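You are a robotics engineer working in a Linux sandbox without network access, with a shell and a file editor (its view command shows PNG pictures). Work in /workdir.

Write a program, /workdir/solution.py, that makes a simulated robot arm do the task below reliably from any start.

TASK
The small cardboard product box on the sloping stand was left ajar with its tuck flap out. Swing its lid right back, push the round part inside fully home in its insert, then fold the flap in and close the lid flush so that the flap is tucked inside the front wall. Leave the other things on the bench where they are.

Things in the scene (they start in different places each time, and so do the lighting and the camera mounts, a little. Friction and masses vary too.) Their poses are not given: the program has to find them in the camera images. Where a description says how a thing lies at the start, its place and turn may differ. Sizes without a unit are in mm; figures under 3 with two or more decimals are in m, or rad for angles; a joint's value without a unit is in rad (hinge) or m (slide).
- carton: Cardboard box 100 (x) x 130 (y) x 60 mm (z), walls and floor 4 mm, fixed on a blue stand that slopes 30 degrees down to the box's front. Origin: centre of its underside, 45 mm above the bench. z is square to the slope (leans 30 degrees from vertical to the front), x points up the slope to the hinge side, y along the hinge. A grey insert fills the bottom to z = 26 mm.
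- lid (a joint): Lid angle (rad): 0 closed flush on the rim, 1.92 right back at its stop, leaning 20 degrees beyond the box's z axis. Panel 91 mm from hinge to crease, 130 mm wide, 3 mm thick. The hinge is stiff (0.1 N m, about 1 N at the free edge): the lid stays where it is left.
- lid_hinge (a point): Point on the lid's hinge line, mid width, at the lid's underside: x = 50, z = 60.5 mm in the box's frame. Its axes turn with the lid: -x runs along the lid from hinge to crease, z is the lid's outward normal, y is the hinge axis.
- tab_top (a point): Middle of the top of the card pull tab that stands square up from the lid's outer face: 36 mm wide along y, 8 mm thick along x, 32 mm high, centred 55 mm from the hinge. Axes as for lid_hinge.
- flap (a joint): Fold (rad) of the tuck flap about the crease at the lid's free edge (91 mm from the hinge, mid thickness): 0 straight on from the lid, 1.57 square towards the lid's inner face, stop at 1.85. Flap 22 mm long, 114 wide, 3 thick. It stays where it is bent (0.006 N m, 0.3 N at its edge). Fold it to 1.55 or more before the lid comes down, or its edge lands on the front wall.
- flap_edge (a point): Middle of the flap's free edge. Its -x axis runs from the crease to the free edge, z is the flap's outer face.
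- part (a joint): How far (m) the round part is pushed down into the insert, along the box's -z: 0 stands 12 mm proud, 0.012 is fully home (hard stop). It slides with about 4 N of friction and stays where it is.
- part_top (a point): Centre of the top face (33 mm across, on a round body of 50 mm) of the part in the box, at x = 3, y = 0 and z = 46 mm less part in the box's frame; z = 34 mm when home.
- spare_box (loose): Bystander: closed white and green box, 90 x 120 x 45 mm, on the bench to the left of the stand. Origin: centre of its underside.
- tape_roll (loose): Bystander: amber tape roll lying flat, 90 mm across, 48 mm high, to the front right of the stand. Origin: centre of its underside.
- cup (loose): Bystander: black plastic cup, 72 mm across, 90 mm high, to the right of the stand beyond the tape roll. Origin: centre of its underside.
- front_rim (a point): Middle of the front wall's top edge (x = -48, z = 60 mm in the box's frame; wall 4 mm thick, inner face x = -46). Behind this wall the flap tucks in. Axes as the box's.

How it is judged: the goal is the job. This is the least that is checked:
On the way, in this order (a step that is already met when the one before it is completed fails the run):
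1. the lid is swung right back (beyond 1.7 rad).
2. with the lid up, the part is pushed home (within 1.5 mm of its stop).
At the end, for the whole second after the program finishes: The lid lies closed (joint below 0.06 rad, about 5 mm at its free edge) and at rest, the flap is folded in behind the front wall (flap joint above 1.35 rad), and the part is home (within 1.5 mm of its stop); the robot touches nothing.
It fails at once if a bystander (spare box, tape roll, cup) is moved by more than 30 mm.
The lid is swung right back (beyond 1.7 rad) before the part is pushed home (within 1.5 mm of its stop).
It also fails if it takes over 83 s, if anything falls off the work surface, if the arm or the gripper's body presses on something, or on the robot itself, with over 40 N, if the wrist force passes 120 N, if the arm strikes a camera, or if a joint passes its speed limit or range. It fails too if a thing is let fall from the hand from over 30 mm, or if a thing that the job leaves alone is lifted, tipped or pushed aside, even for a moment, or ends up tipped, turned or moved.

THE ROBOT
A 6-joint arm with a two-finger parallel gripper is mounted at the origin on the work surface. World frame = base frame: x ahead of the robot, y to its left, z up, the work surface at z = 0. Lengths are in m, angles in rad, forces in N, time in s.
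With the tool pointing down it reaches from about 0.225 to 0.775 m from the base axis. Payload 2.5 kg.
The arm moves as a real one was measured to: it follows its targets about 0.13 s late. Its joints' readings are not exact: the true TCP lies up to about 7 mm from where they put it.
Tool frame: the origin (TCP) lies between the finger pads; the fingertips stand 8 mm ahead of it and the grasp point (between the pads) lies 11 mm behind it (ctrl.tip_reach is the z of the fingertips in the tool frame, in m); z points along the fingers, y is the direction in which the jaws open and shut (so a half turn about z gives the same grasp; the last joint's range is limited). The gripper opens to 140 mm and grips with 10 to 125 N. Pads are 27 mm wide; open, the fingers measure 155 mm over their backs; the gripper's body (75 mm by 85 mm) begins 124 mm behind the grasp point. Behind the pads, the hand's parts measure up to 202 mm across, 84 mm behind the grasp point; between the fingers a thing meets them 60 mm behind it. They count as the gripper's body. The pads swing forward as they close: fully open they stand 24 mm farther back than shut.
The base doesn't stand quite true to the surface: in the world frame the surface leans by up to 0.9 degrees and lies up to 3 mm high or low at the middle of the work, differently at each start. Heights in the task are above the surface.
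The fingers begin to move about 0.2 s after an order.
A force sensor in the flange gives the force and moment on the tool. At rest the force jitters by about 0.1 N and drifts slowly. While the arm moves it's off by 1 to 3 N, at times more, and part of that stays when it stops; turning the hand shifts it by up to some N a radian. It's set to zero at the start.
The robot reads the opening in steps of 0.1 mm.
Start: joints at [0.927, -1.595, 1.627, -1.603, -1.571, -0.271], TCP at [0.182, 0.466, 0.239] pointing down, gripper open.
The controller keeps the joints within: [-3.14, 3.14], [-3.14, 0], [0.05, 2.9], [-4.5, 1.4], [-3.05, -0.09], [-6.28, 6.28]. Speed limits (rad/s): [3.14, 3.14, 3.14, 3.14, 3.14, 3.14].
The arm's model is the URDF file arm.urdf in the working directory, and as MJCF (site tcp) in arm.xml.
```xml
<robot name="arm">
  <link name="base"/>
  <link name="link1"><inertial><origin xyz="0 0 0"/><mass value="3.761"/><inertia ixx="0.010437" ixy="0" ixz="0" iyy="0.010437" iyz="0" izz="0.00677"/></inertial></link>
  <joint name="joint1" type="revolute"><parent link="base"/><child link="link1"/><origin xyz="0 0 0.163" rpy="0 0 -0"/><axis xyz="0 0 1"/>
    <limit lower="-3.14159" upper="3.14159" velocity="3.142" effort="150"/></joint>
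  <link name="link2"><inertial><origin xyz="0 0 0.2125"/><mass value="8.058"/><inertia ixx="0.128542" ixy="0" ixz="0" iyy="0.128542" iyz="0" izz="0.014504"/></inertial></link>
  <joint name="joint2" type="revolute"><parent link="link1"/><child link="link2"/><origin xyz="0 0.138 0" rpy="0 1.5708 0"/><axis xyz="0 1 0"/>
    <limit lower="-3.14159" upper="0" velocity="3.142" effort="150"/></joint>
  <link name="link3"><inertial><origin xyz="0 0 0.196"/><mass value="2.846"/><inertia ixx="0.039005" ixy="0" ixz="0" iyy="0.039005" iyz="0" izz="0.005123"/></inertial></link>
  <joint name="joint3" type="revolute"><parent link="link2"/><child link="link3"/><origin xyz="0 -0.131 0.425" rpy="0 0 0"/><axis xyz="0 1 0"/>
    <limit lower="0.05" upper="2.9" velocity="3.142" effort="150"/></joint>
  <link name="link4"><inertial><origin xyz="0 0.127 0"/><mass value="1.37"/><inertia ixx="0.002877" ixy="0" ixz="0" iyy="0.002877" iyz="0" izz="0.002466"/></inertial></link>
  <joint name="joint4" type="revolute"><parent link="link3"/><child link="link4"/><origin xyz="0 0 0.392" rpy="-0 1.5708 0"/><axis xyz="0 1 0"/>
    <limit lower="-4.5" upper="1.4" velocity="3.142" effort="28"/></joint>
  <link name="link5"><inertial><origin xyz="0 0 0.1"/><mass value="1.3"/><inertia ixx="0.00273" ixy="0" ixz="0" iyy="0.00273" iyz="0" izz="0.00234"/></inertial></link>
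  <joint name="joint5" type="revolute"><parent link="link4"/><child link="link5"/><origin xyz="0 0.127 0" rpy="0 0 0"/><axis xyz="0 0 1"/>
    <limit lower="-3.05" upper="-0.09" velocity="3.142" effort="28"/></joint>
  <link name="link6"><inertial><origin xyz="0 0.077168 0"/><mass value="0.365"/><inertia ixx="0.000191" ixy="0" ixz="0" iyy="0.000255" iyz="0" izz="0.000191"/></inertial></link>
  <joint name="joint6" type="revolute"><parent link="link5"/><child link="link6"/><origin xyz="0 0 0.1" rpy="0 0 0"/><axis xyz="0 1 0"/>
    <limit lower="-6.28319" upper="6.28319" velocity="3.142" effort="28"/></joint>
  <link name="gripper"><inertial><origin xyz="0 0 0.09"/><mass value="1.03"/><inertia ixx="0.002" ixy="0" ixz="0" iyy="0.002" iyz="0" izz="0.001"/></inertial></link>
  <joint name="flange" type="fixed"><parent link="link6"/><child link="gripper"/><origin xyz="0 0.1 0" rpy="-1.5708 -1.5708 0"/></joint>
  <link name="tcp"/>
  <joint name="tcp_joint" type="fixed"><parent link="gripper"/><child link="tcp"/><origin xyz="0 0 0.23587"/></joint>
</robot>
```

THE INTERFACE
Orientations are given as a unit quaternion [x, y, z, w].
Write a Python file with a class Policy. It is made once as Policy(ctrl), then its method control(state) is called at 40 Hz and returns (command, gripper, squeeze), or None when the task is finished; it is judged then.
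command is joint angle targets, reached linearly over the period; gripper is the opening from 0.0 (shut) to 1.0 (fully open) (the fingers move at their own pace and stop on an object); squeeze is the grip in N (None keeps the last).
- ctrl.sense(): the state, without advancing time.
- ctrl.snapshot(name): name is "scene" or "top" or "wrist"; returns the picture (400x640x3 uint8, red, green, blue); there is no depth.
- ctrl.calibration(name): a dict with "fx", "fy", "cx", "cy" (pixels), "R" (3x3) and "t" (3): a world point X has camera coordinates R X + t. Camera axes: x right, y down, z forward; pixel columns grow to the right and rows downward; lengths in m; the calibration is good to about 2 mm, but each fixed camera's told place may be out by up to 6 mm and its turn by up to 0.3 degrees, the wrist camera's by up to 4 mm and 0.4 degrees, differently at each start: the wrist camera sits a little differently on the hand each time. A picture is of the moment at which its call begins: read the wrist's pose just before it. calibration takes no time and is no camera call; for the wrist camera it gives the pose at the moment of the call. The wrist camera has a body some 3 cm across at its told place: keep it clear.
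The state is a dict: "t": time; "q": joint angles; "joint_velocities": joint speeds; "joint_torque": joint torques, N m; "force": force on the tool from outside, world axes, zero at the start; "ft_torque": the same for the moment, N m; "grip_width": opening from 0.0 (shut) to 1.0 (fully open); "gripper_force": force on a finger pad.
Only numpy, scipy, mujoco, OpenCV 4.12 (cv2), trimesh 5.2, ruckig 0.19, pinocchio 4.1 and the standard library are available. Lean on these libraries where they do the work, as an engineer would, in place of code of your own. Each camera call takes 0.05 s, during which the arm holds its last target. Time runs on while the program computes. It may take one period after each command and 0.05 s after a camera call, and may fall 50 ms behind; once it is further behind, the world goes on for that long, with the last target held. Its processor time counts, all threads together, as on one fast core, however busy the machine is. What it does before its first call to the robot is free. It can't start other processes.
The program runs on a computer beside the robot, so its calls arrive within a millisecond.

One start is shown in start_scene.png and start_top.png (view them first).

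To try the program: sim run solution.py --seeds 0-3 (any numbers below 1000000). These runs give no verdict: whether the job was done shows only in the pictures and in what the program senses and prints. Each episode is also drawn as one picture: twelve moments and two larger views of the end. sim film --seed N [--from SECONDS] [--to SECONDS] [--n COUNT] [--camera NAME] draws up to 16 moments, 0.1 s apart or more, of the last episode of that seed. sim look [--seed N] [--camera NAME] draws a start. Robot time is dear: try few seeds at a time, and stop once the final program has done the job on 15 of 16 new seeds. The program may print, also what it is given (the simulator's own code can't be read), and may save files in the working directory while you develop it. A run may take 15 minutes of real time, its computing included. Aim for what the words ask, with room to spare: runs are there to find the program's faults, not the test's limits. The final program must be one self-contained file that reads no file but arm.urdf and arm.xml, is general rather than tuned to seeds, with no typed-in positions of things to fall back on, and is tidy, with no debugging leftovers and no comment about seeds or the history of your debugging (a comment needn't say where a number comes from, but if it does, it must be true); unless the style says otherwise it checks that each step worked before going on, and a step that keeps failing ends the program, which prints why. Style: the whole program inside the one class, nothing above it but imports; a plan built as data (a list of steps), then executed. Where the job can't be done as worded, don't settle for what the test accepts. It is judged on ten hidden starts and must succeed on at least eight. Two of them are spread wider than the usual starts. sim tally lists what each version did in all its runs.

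```bash
cd /workdir; ls -la; cat arm.xml; sim --help; nproc
```

View /workdir/start_scene.png

View /workdir/start_top.png

```text
total 688
drwxr-xr-x  3 agent agent   4096 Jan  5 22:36 .
drwxr-xr-x 23 root  root    4096 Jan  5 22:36 ..
-rw-r--r--  1 agent agent   2854 Jan  1  1970 arm.urdf
-rw-r--r--  1 agent agent   1910 Jan  1  1970 arm.xml
drwxr-xr-x  2 agent agent   4096 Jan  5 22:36 pics
-rw-r--r--  1 agent agent 375479 Jan  1  1970 start_scene.png
-rw-r--r--  1 agent agent 306140 Jan  1  1970 start_top.png
<mujoco model="arm">
  <compiler angle="radian" eulerseq="XYZ"/>
  <worldbody>
    <body name="link1" pos="0 0 0.163" euler="0 0 -0">
      <joint name="joint1" axis="0 0 1" range="-3.14159 3.14159" armature="2.92"/>
      <inertial pos="0 0 0" mass="3.761" fullinertia="0.010437 0.010437 0.00677 0 0 0"/>
      <body name="link2" pos="0 0.138 0" euler="0 1.5708 0">
        <joint name="joint2" axis="0 1 0" range="-3.14159 0" armature="2.93"/>
        <inertial pos="0 0 0.2125" mass="8.058" fullinertia="0.128542 0.128542 0.014504 0 0 0"/>
        <body name="link3" pos="0 -0.131 0.425" euler="0 0 0">
          <joint name="joint3" axis="0 1 0" range="0.05 2.9" armature="2.59"/>
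          <inertial pos="0 0 0.196" mass="2.846" fullinertia="0.039005 0.039005 0.005123 0 0 0"/>
          <body name="link4" pos="0 0 0.392" euler="-0 1.5708 0">
            <joint name="joint4" axis="0 1 0" range="-4.5 1.4" armature="0.304"/>
            <inertial pos="0 0.127 0" mass="1.37" fullinertia="0.002877 0.002877 0.002466 0 0 0"/>
            <body name="link5" pos="0 0.127 0" euler="0 0 0">
              <joint name="joint5" axis="0 0 1" range="-3.05 -0.09" armature="0.299"/>
              <inertial pos="0 0 0.1" mass="1.3" fullinertia="0.00273 0.00273 0.00234 0 0 0"/>
              <body name="link6" pos="0 0 0.1" euler="0 0 0">
                <joint name="joint6" axis="0 1 0" range="-6.28319 6.28319" armature="0.292"/>
                <inertial pos="0 0.077168 0" mass="0.365" fullinertia="0.000191 0.000255 0.000191 0 0 0"/>
                <body name="gripper" pos="0 0.1 0" euler="-1.5708 -1.5708 0">
                  <inertial pos="0 0 0.090" mass="1.03" diaginertia="0.002 0.002 0.001"/>
                  <site name="tcp" pos="0 0 0.23587"/>
                </body>
              </body>
            </body>
          </body>
        </body>
      </body>
    </body>
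  </worldbody>
</mujoco>usage: sim [-h] {run,look,film,tally} ...

positional arguments:
  {run,look,film,tally}

options:
  -h, --help            show this help message and exit
4
```

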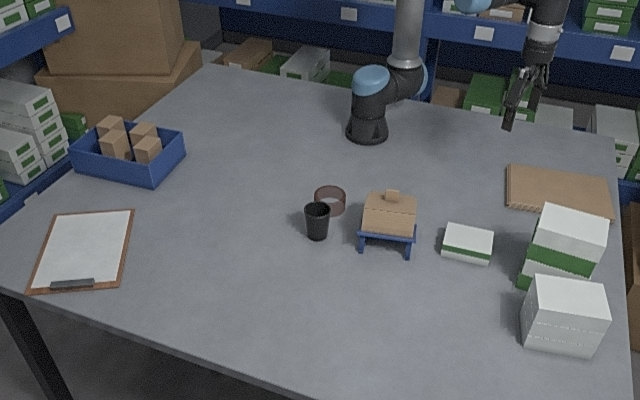

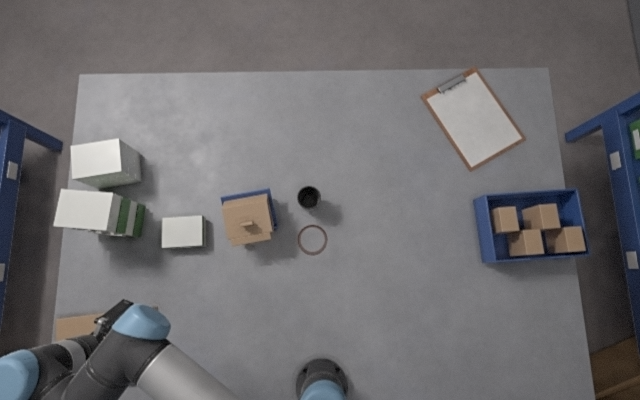

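```bash
cd /workdir; for c in run look film tally; do sim $c --help; done; ls pics; sim look --seed 1 --camera wrist; sim look --seed 1 --camera top; python3 -V
```

```text
usage: sim run [-h] [--seeds SEEDS] [--film] program

positional arguments:
  program

options:
  -h, --help     show this help message and exit
  --seeds SEEDS
  --film
usage: sim look [-h] [--seed SEED] [--camera CAMERA]

options:
  -h, --help       show this help message and exit
  --seed SEED
  --camera CAMERA
usage: sim film [-h] [--seed SEED] [--from START] [--to STOP] [--n N]
                [--camera CAMERA]

options:
  -h, --help       show this help message and exit
  --seed SEED
  --from START
  --to STOP
  --n N
  --camera CAMERA
usage: sim tally [-h] [program]

positional arguments:
  program

options:
  -h, --help  show this help message and exit
picture: /workdir/pics/look_1.png
picture: /workdir/pics/look_2.png
Python 3.13.15
```

View /workdir/pics/look_1.png

View /workdir/pics/look_2.png

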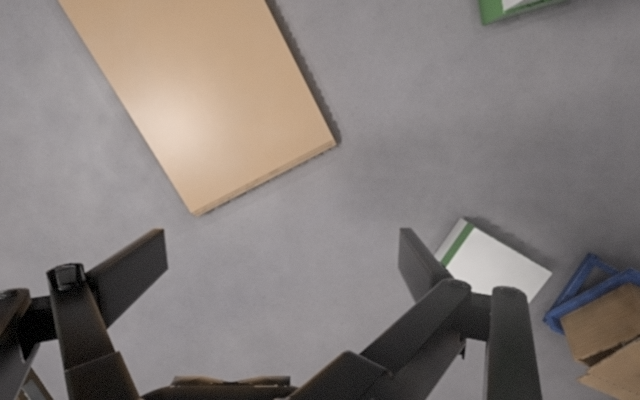

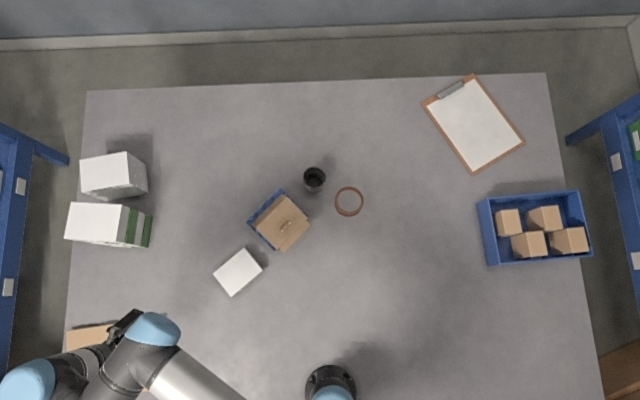

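```bash
cd /workdir; for s in 2 3 4 5 6 7 8 9 10 11 12 13; do sim look --seed $s --camera top; done; python3 -c "
import cv2,numpy as np
im=[cv2.imread(f'pics/look_{i}.png') for i in range(3,15)]
print(im[0].shape)
cv2.imwrite('m.png',np.vstack([np.hstack(im[i*3:i*3+3]) for i in range(4)]))"
```

View /workdir/m.png

```text
picture: /workdir/pics/look_3.png
picture: /workdir/pics/look_4.png
picture: /workdir/pics/look_5.png
picture: /workdir/pics/look_6.png
picture: /workdir/pics/look_7.png
picture: /workdir/pics/look_8.png
picture: /workdir/pics/look_9.png
picture: /workdir/pics/look_10.png
picture: /workdir/pics/look_11.png
picture: /workdir/pics/look_12.png
picture: /workdir/pics/look_13.png
picture: /workdir/pics/look_14.png
(400, 640, 3)
```

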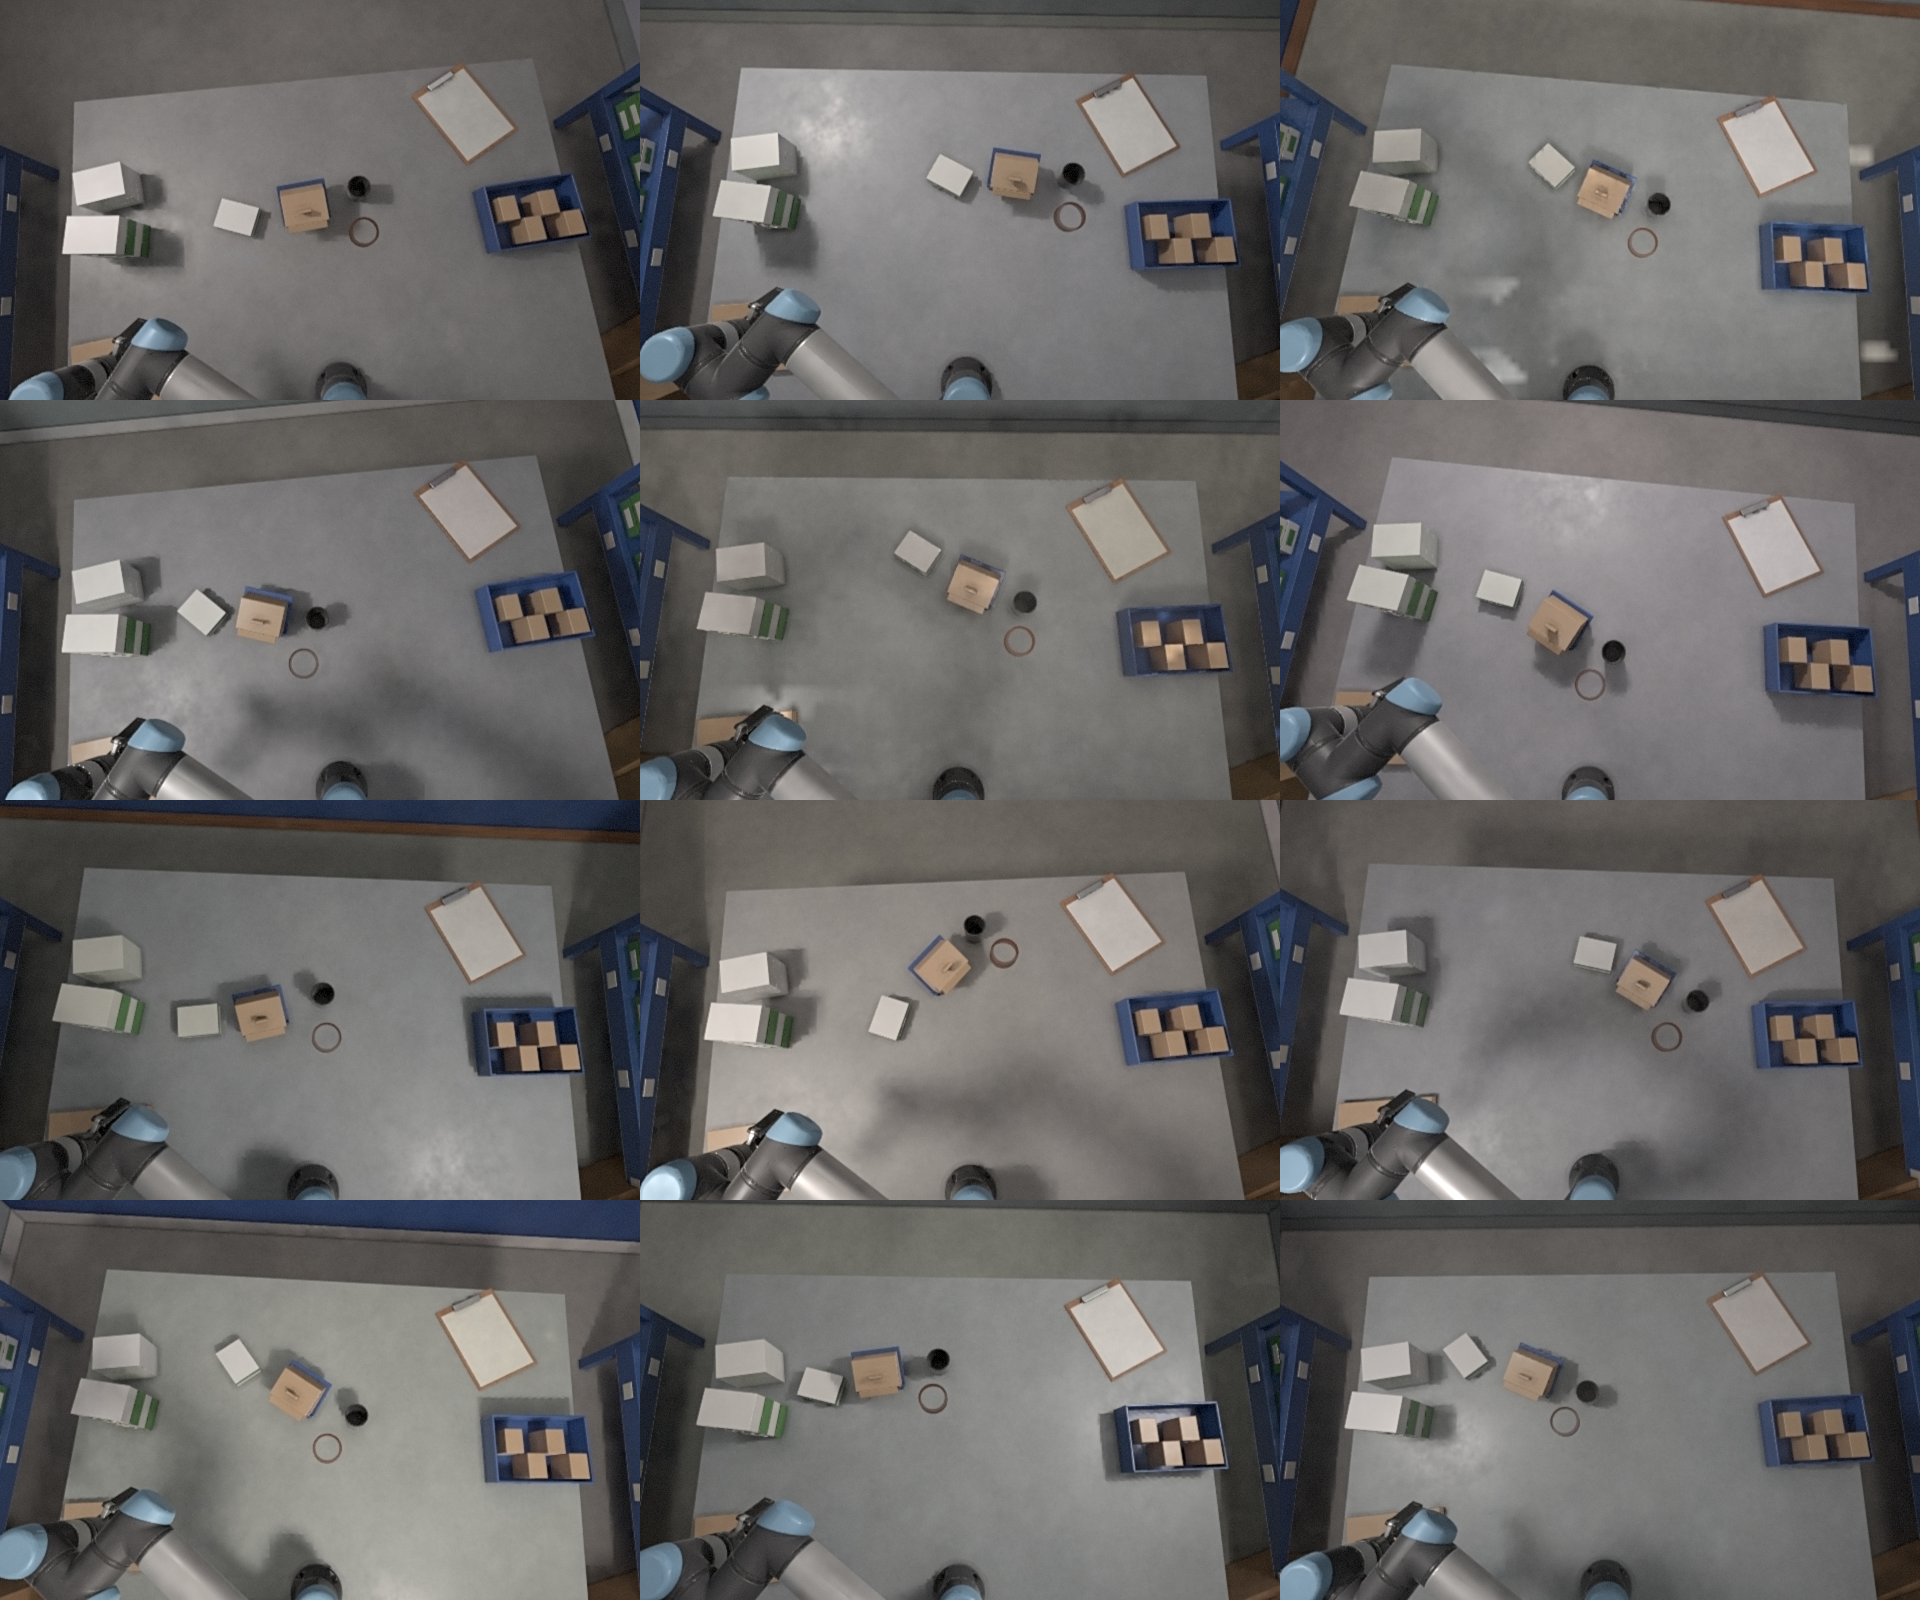

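```bash
cd /workdir; mkdir -p data; cat > survey.py <<'E'
import numpy as np, cv2, mujoco, pickle, time
from scipy.spatial.transform import Rotation as Rot
class Policy:
    def __init__(s,ctrl):
        s.c=ctrl; s.m=mujoco.MjModel.from_xml_path('arm.xml'); s.d=mujoco.MjData(s.m); s.g=s.run(); s.log=[]; s.grip=1.
    def fk(s,q):
        s.d.qpos[:]=q; mujoco.mj_kinematics(s.m,s.d); T=np.eye(4); T[:3,:3]=s.d.site_xmat[0].reshape(3,3); T[:3,3]=s.d.site_xpos[0]; return T
    def ik(s,T,q):
        q=q.copy()
        for i in range(100):
            F=s.fk(q); e=np.r_[T[:3,3]-F[:3,3],Rot.from_matrix(T[:3,:3]@F[:3,:3].T).as_rotvec()]
            if np.abs(e).max()<1e-6: break
            mujoco.mj_comPos(s.m,s.d); J=np.zeros((6,6)); mujoco.mj_jacSite(s.m,s.d,J[:3],J[3:],0)
            dq=np.linalg.solve(J.T@J+1e-4*np.eye(6),J.T@e); q+=dq*min(1,.2/np.abs(dq).max())
        return q
    def snap(s,n):
        st=s.c.sense(); cal=s.c.calibration(n); im=s.c.snapshot(n); s.log.append(dict(n=n,st=st,cal=cal,im=im,T=s.fk(st['q']))); return im,cal
    def go(s,q):
        q0=s.q; N=int(40*max(.8,np.abs(q-q0).max()/.9))
        for i in range(1,N+1):
            u=i/N; s.q=q0+(q-q0)*u**3*(10-15*u+6*u*u); yield
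        for i in range(16): yield
    def run(s):
        s.q=np.array(s.st['q'])
        np.set_printoptions(precision=4,suppress=True)
        s.snap('scene'); im,cal=s.snap('top'); _,w=s.snap('wrist')
        C=np.eye(4); C[:3,:3]=np.array(w['R']).T; C[:3,3]=-C[:3,:3]@w['t']; X=np.linalg.inv(s.fk(s.q))@C
        print(X,w,cal,s.log[0]['cal'],s.c.tip_reach,s.st,[a for a in dir(s.c) if a[0]!='_'])
        h=cv2.cvtColor(im,cv2.COLOR_RGB2HSV)
        card=((h[...,0]>6)&(h[...,0]<22)&(h[...,1]>55)).astype(np.uint8); blue=((h[...,0]>100)&(h[...,0]<125)&(h[...,1]>100))
        R=np.array(cal['R']); o=-R.T@cal['t']
        def back(u,v,z):
            d=R.T@np.array([(u-cal['cx'])/cal['fx'],(v-cal['cy'])/cal['fy'],1]); return o+d*(z-o[2])/d[2]
        n,l,st,ce=cv2.connectedComponentsWithStats(card)
        best=min([i for i in range(1,n) if st[i,4]>900],key=lambda i:np.linalg.norm(back(*ce[i],.11)[:2]-[.55,0]))
        p=back(*ce[best],.11); v,u=np.nonzero(blue); k=np.hypot(u-ce[best][0],v-ce[best][1])<45
        v2,u2=np.nonzero(l==best); P=np.array([back(a,b,.11)[:2] for a,b in zip(u2,v2)],np.float32)
        yaw=np.radians((cv2.minAreaRect(P*1000)[2]+45)%90-45); print(p,yaw)
        s.grip=0.
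        Z=Rot.from_euler('z',yaw).as_matrix()
        for (dx,dy,dz) in [(-.02,0,.33),(-.16,0,.28),(-.10,.16,.27),(-.10,-.16,.27),(-.24,0,.2)]:
            eye=p+Z@[dx,dy,dz]; z=p-[0,0,.0]-eye; z/=np.linalg.norm(z); x=Z@[0,-1,0]; x-=z*(x@z); x/=np.linalg.norm(x)
            C=np.eye(4); C[:3,:3]=np.c_[x,np.cross(z,x),z]; C[:3,3]=eye
            T=C@np.linalg.inv(X); q=s.ik(T,s.q); print(T[:3,3],T[:3,2],q)
            if T[2,3]<.16: continue
            yield from s.go(q); s.snap('wrist'); s.snap('scene'); s.snap('top')
        pickle.dump(s.log,open(f'data/survey_{int(p[0]*1000)}.pkl','wb'))
    def control(s,st):
        s.st=st
        try: next(s.g)
        except StopIteration: return None
        return s.q,s.grip,20
E
time sim run survey.py --seeds 0
```

```text
seed 0: ran (8.37 s)
  peaks (forces smoothed over 0.04 s; joint_speed as a share of its limit): {'wrist_N': 2.39, 'joint_speed': 0.54}
  printed:
    [[-0.0013 -0.9743 -0.2253  0.0751]
     [ 1.     -0.0011 -0.0009  0.0219]
     [ 0.0007 -0.2253  0.9743 -0.2155]
     [ 0.      0.      0.      1.    ]] {'fx': 349.0375686204457, 'fy': 349.0375686204457, 'cx': 321.94744501032204, 'cy': 198.2755972842197, 'R': array([[ 0.9308, -0.3654, -0.0007],
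           [-0.3559, -0.9069,  0.2254],
           [-0.0829, -0.2095, -0.9743]]), 't': array([-0.0208,  0.4579,  0.5726])} {'fx': 393.4990666700732, 'fy': 393.4990666700732, 'cx': 318.35069969028757, 'cy': 196.17393765740883, 'R': array([[-0.0257, -0.9996, -0.0105],
           [-0.9783,  0.0273, -0.2053],
           [ 0.2055,  0.005 , -0.9786]]), 't': array([0.0188, 0.573 , 1.1351])} {'fx': 538.9168634518378, 'fy': 538.9168634518378, 'cx': 314.47525963195307, 'cy': 206.13897547530627, 'R': array([[-0.3788,  0.9254,  0.0156],
           [ 0.5862,  0.2529, -0.7697],
           [-0.7162, -0.2824, -0.6382]]), 't': array([ 0.1863, -0.2455,  1.8585])} 0.008 {'t': 0.0, 'q': array([ 0.9267, -1.5945,  1.6272, -1.6035, -1.5708, -0.2713]), 'joint_velocities': array([ 0.0005, -0.0004, -0.0013, -0.0002, -0.0012, -0.0001]), 'joint_torque': array([  0.0308, -22.9084, -23.6531,  -2.6731,  -0.0216,   0.0249]), 'force': array([0., 0., 0.]), 'ft_torque': array([-0.    , -0.0006,  0.0003]), 'gripper_force': 0.0, 'grip_width': 1.0003499999999999} ['IKError', 'calibration', 'sense', 'snapshot', 'tip_reach']
    [ 0.5849 -0.0845  0.11  ] -0.02873524184584597
    [ 0.5546 -0.062   0.212 ] [ 0.2837 -0.0088 -0.9589] [-0.4214 -1.6584  1.8606 -2.0402 -1.4626 -0.3793]
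    [ 0.5167 -0.0609  0.1807] [ 0.6787 -0.0202 -0.7341] [-0.659  -1.9631  2.4642 -2.7139 -1.1596 -0.4929]
    [ 0.5363 -0.0144  0.1756] [ 0.4932 -0.4882 -0.72  ] [ 0.0417 -1.6377  2.2475 -2.7612 -2.104  -0.0591]
    [ 0.5261 -0.1137  0.1953] [ 0.5206  0.4579 -0.7206] [-0.9592 -1.6787  2.0377 -1.8247 -0.8105 -1.008 ]
    [ 0.5041 -0.0605  0.1458] [ 0.8923 -0.0263 -0.4506] [-0.9367 -1.6656  2.8724 -3.6618 -0.7908 -0.5245]
seed 0 drawn, picture: /workdir/pics/film_1_0.png
1 run

real	0m6.487s
user	0m0.023s
sys	0m0.000s
```

```bash
cd /workdir; python3 -c "
import cv2,numpy as np,pickle,glob
L=pickle.load(open(glob.glob('data/survey*')[0],'rb'))
im=[cv2.resize(l['im'][...,::-1],None,fx=1.5,fy=1.5,interpolation=cv2.INTER_CUBIC) for l in L if l['n']=='wrist'][1:]
cv2.imwrite('m.png',np.vstack([np.hstack(im[i*2:i*2+2]) for i in range(2)]))"
```

View /workdir/m.png

View /workdir/pics/film_1_0.png

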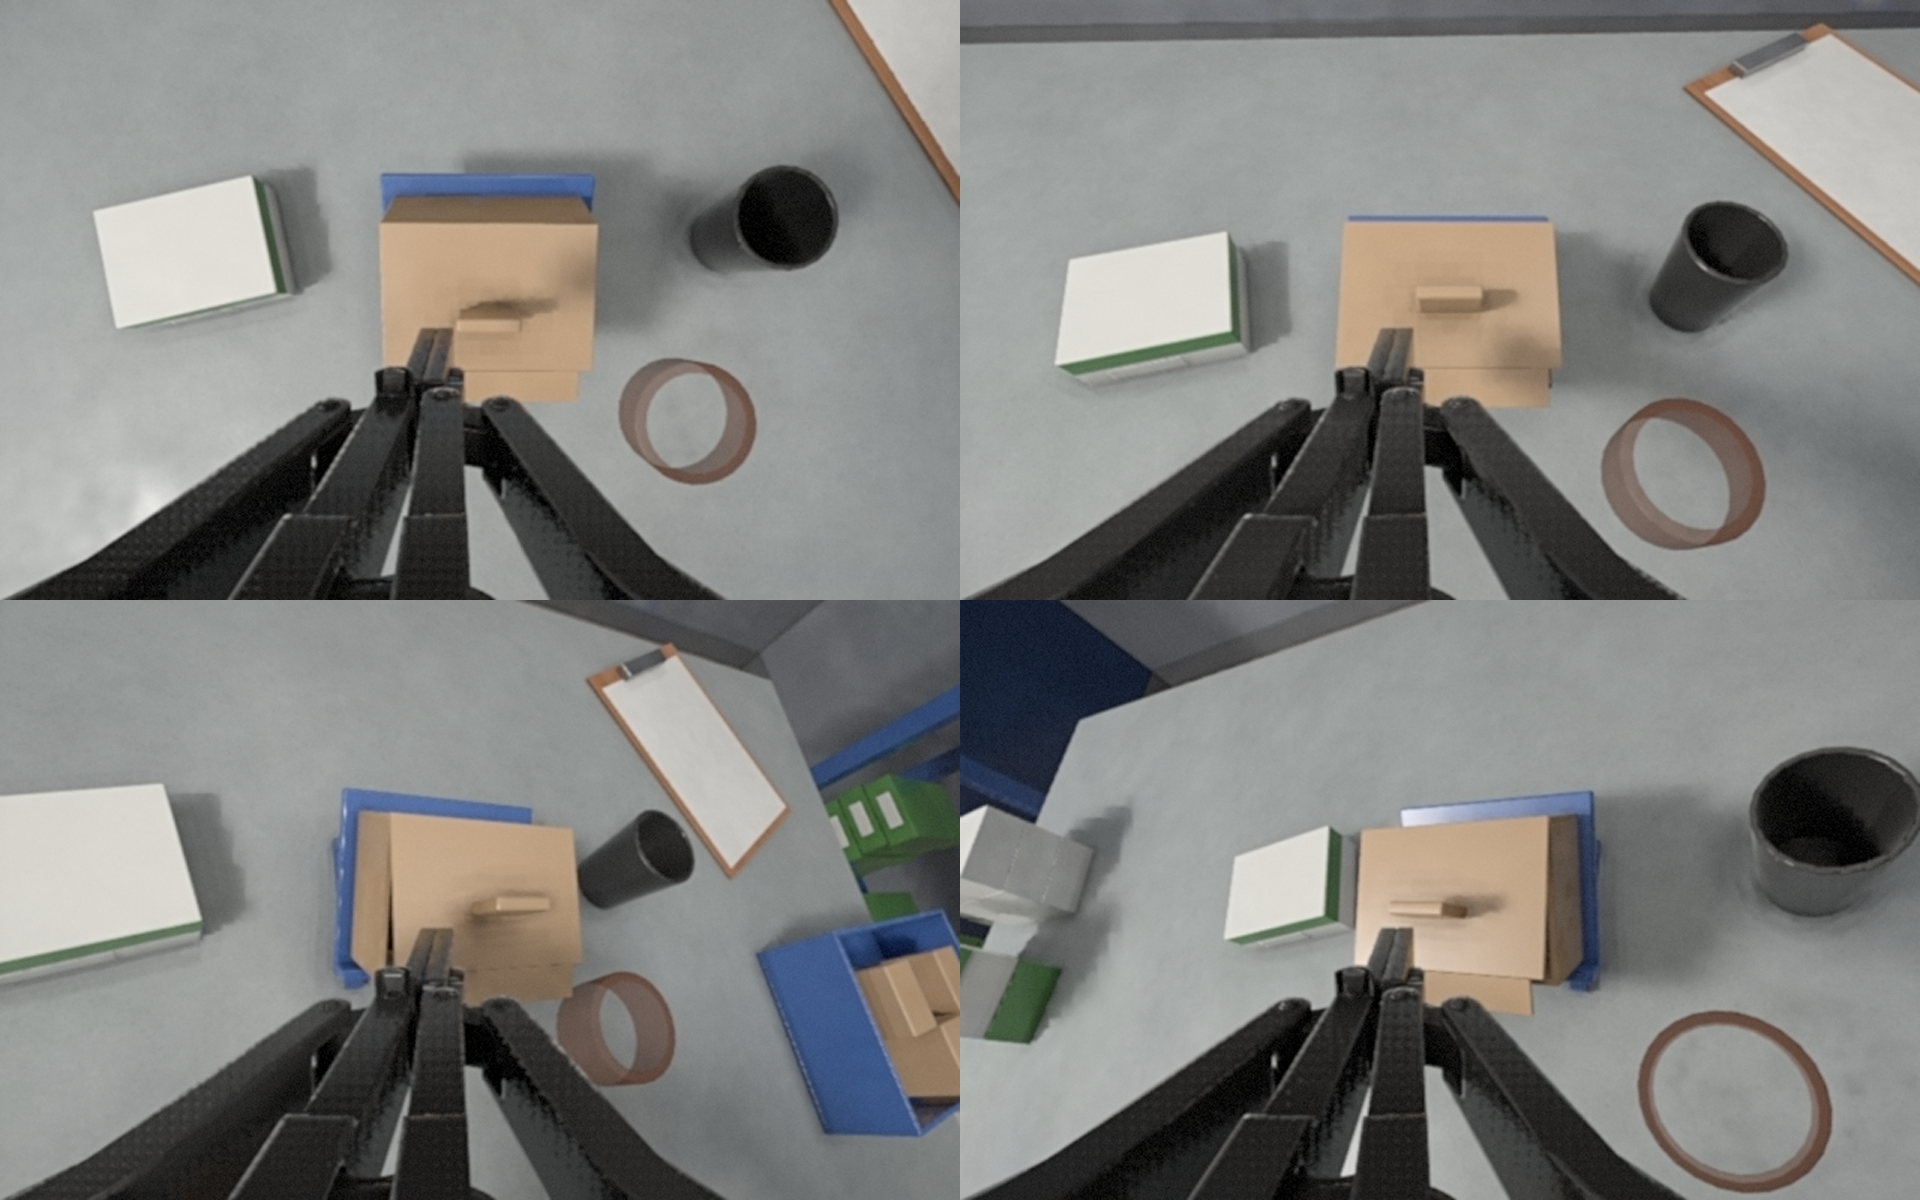

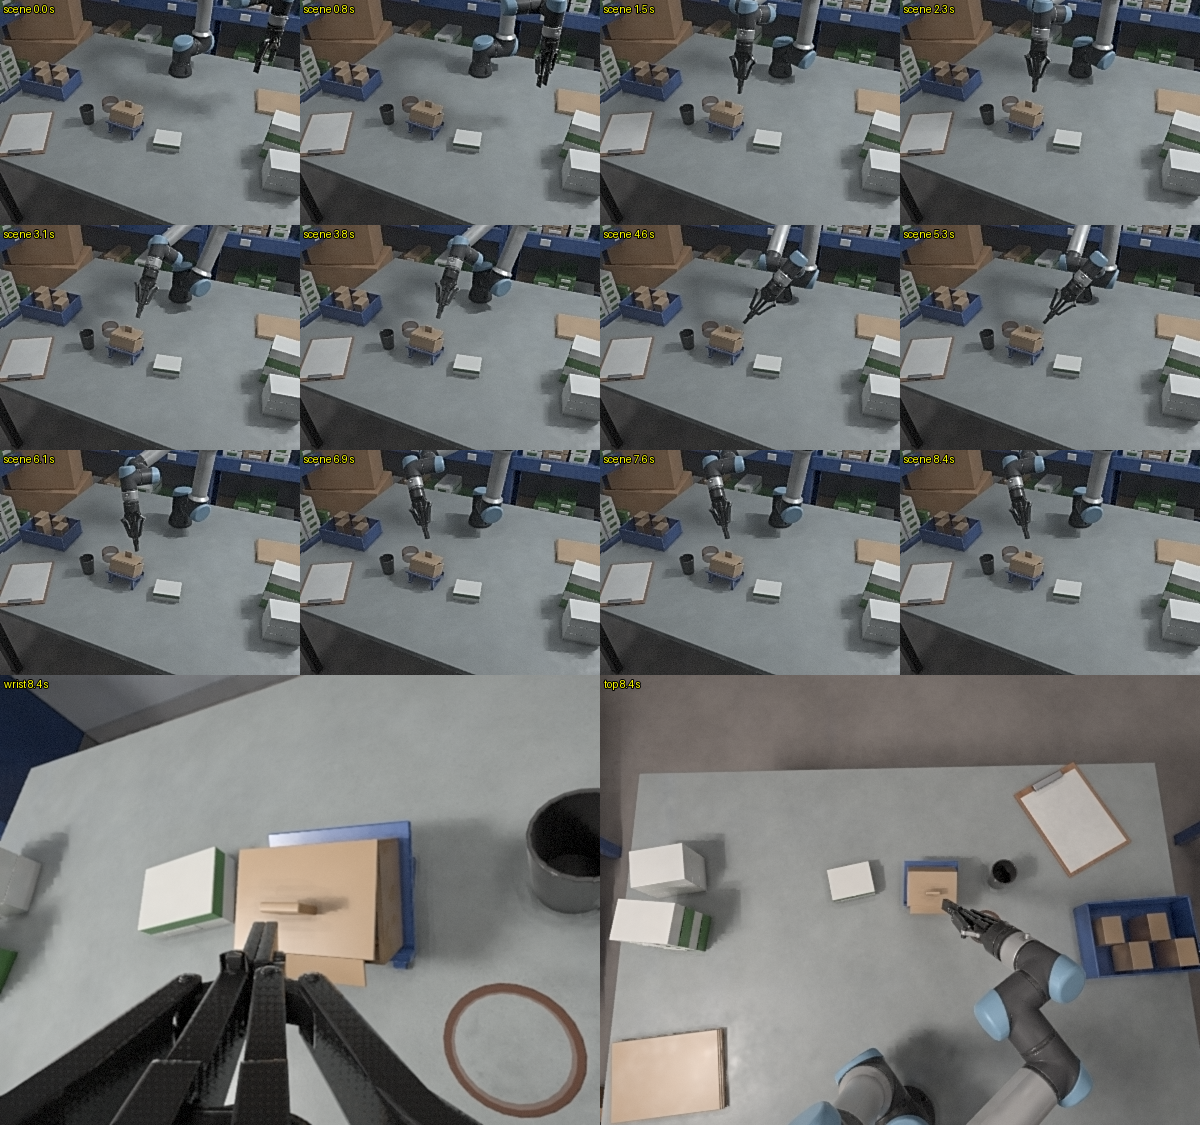

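```bash
cd /workdir; python3 -c "
import cv2,numpy as np,pickle,glob
np.set_printoptions(precision=4,suppress=True)
L=pickle.load(open(glob.glob('data/survey*')[0],'rb'))
o=[]
def w(im):
  f=im.astype(float); c=(f[...,0]-f[...,2])/(f.sum(2)+30); return cv2.applyColorMap(np.clip(128+c*500,0,255).astype(np.uint8),cv2.COLORMAP_TURBO)
for l in L:
  if l['n']=='wrist':
    c=l['cal'];C=np.eye(4); C[:3,:3]=c['R'].T; C[:3,3]=-C[:3,:3]@c['t']; X=np.linalg.inv(l['T'])@C; print(X[:3,3],X[:3,2],l['st']['force'],l['st']['grip_width'])
for i in (0,1,2,3,9,12): o.append(w(L[i]['im']))
for i in (5,8,13): o.append(w(cv2.imread(f'pics/look_{i}.png')[...,::-1]))
cv2.imwrite('m.png',np.vstack([np.hstack(o[i*3:i*3+3]) for i in range(3)]))
im=L[3]['im']; print(im[180,248:260],im[112:152:2,320],im[300,490],im[270,420])
cv2.imwrite('m2.png',np.hstack([cv2.resize(L[0]['im'][180:280,220:320,::-1],None,fx=8,fy=8,interpolation=cv2.INTER_CUBIC),cv2.resize(L[12]['im'][100:300,240:440,::-1],None,fx=4,fy=4,interpolation=cv2.INTER_CUBIC)]))
"
```

View /workdir/m.png

View /workdir/m2.png

```text
[ 0.0751  0.0219 -0.2155] [-0.2253 -0.001   0.9743] [-0.0163 -0.1488  0.0898] 1.0003499999999999
[ 0.0751  0.0219 -0.2155] [-0.2253 -0.0009  0.9743] [ 4.3588 -3.4071  0.7872] 0.0
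[ 0.0751  0.0219 -0.2155] [-0.2253 -0.0009  0.9743] [ 3.5487 -4.7234  3.4011] 0.0
[ 0.0751  0.0219 -0.2155] [-0.2254 -0.0009  0.9743] [ 3.3759 -3.9947  1.6546] -0.0
[ 0.0751  0.0219 -0.2155] [-0.2254 -0.0009  0.9743] [ 2.9013 -3.6484  2.4343] 0.0
[[156 159 157]
 [155 157 154]
 [157 157 153]
 [158 156 149]
 [165 158 148]
 [181 168 153]
 [196 177 157]
 [200 177 152]
 [204 177 150]
 [206 177 148]
 [203 174 144]
 [204 175 144]] [[116 120 121]
 [111 118 128]
 [ 96 110 139]
 [ 97 119 164]
 [ 82 108 158]
 [ 82 108 159]
 [ 76 102 152]
 [ 74  98 145]
 [ 70  87 126]
 [ 79  83 103]
 [103  94  96]
 [110  94  85]
 [111  93  77]
 [115  96  77]
 [116  96  76]
 [119  99  78]
 [120 100  78]
 [119  97  74]
 [146 121  95]
 [197 169 139]] [123 106  99] [120 105  97]
```

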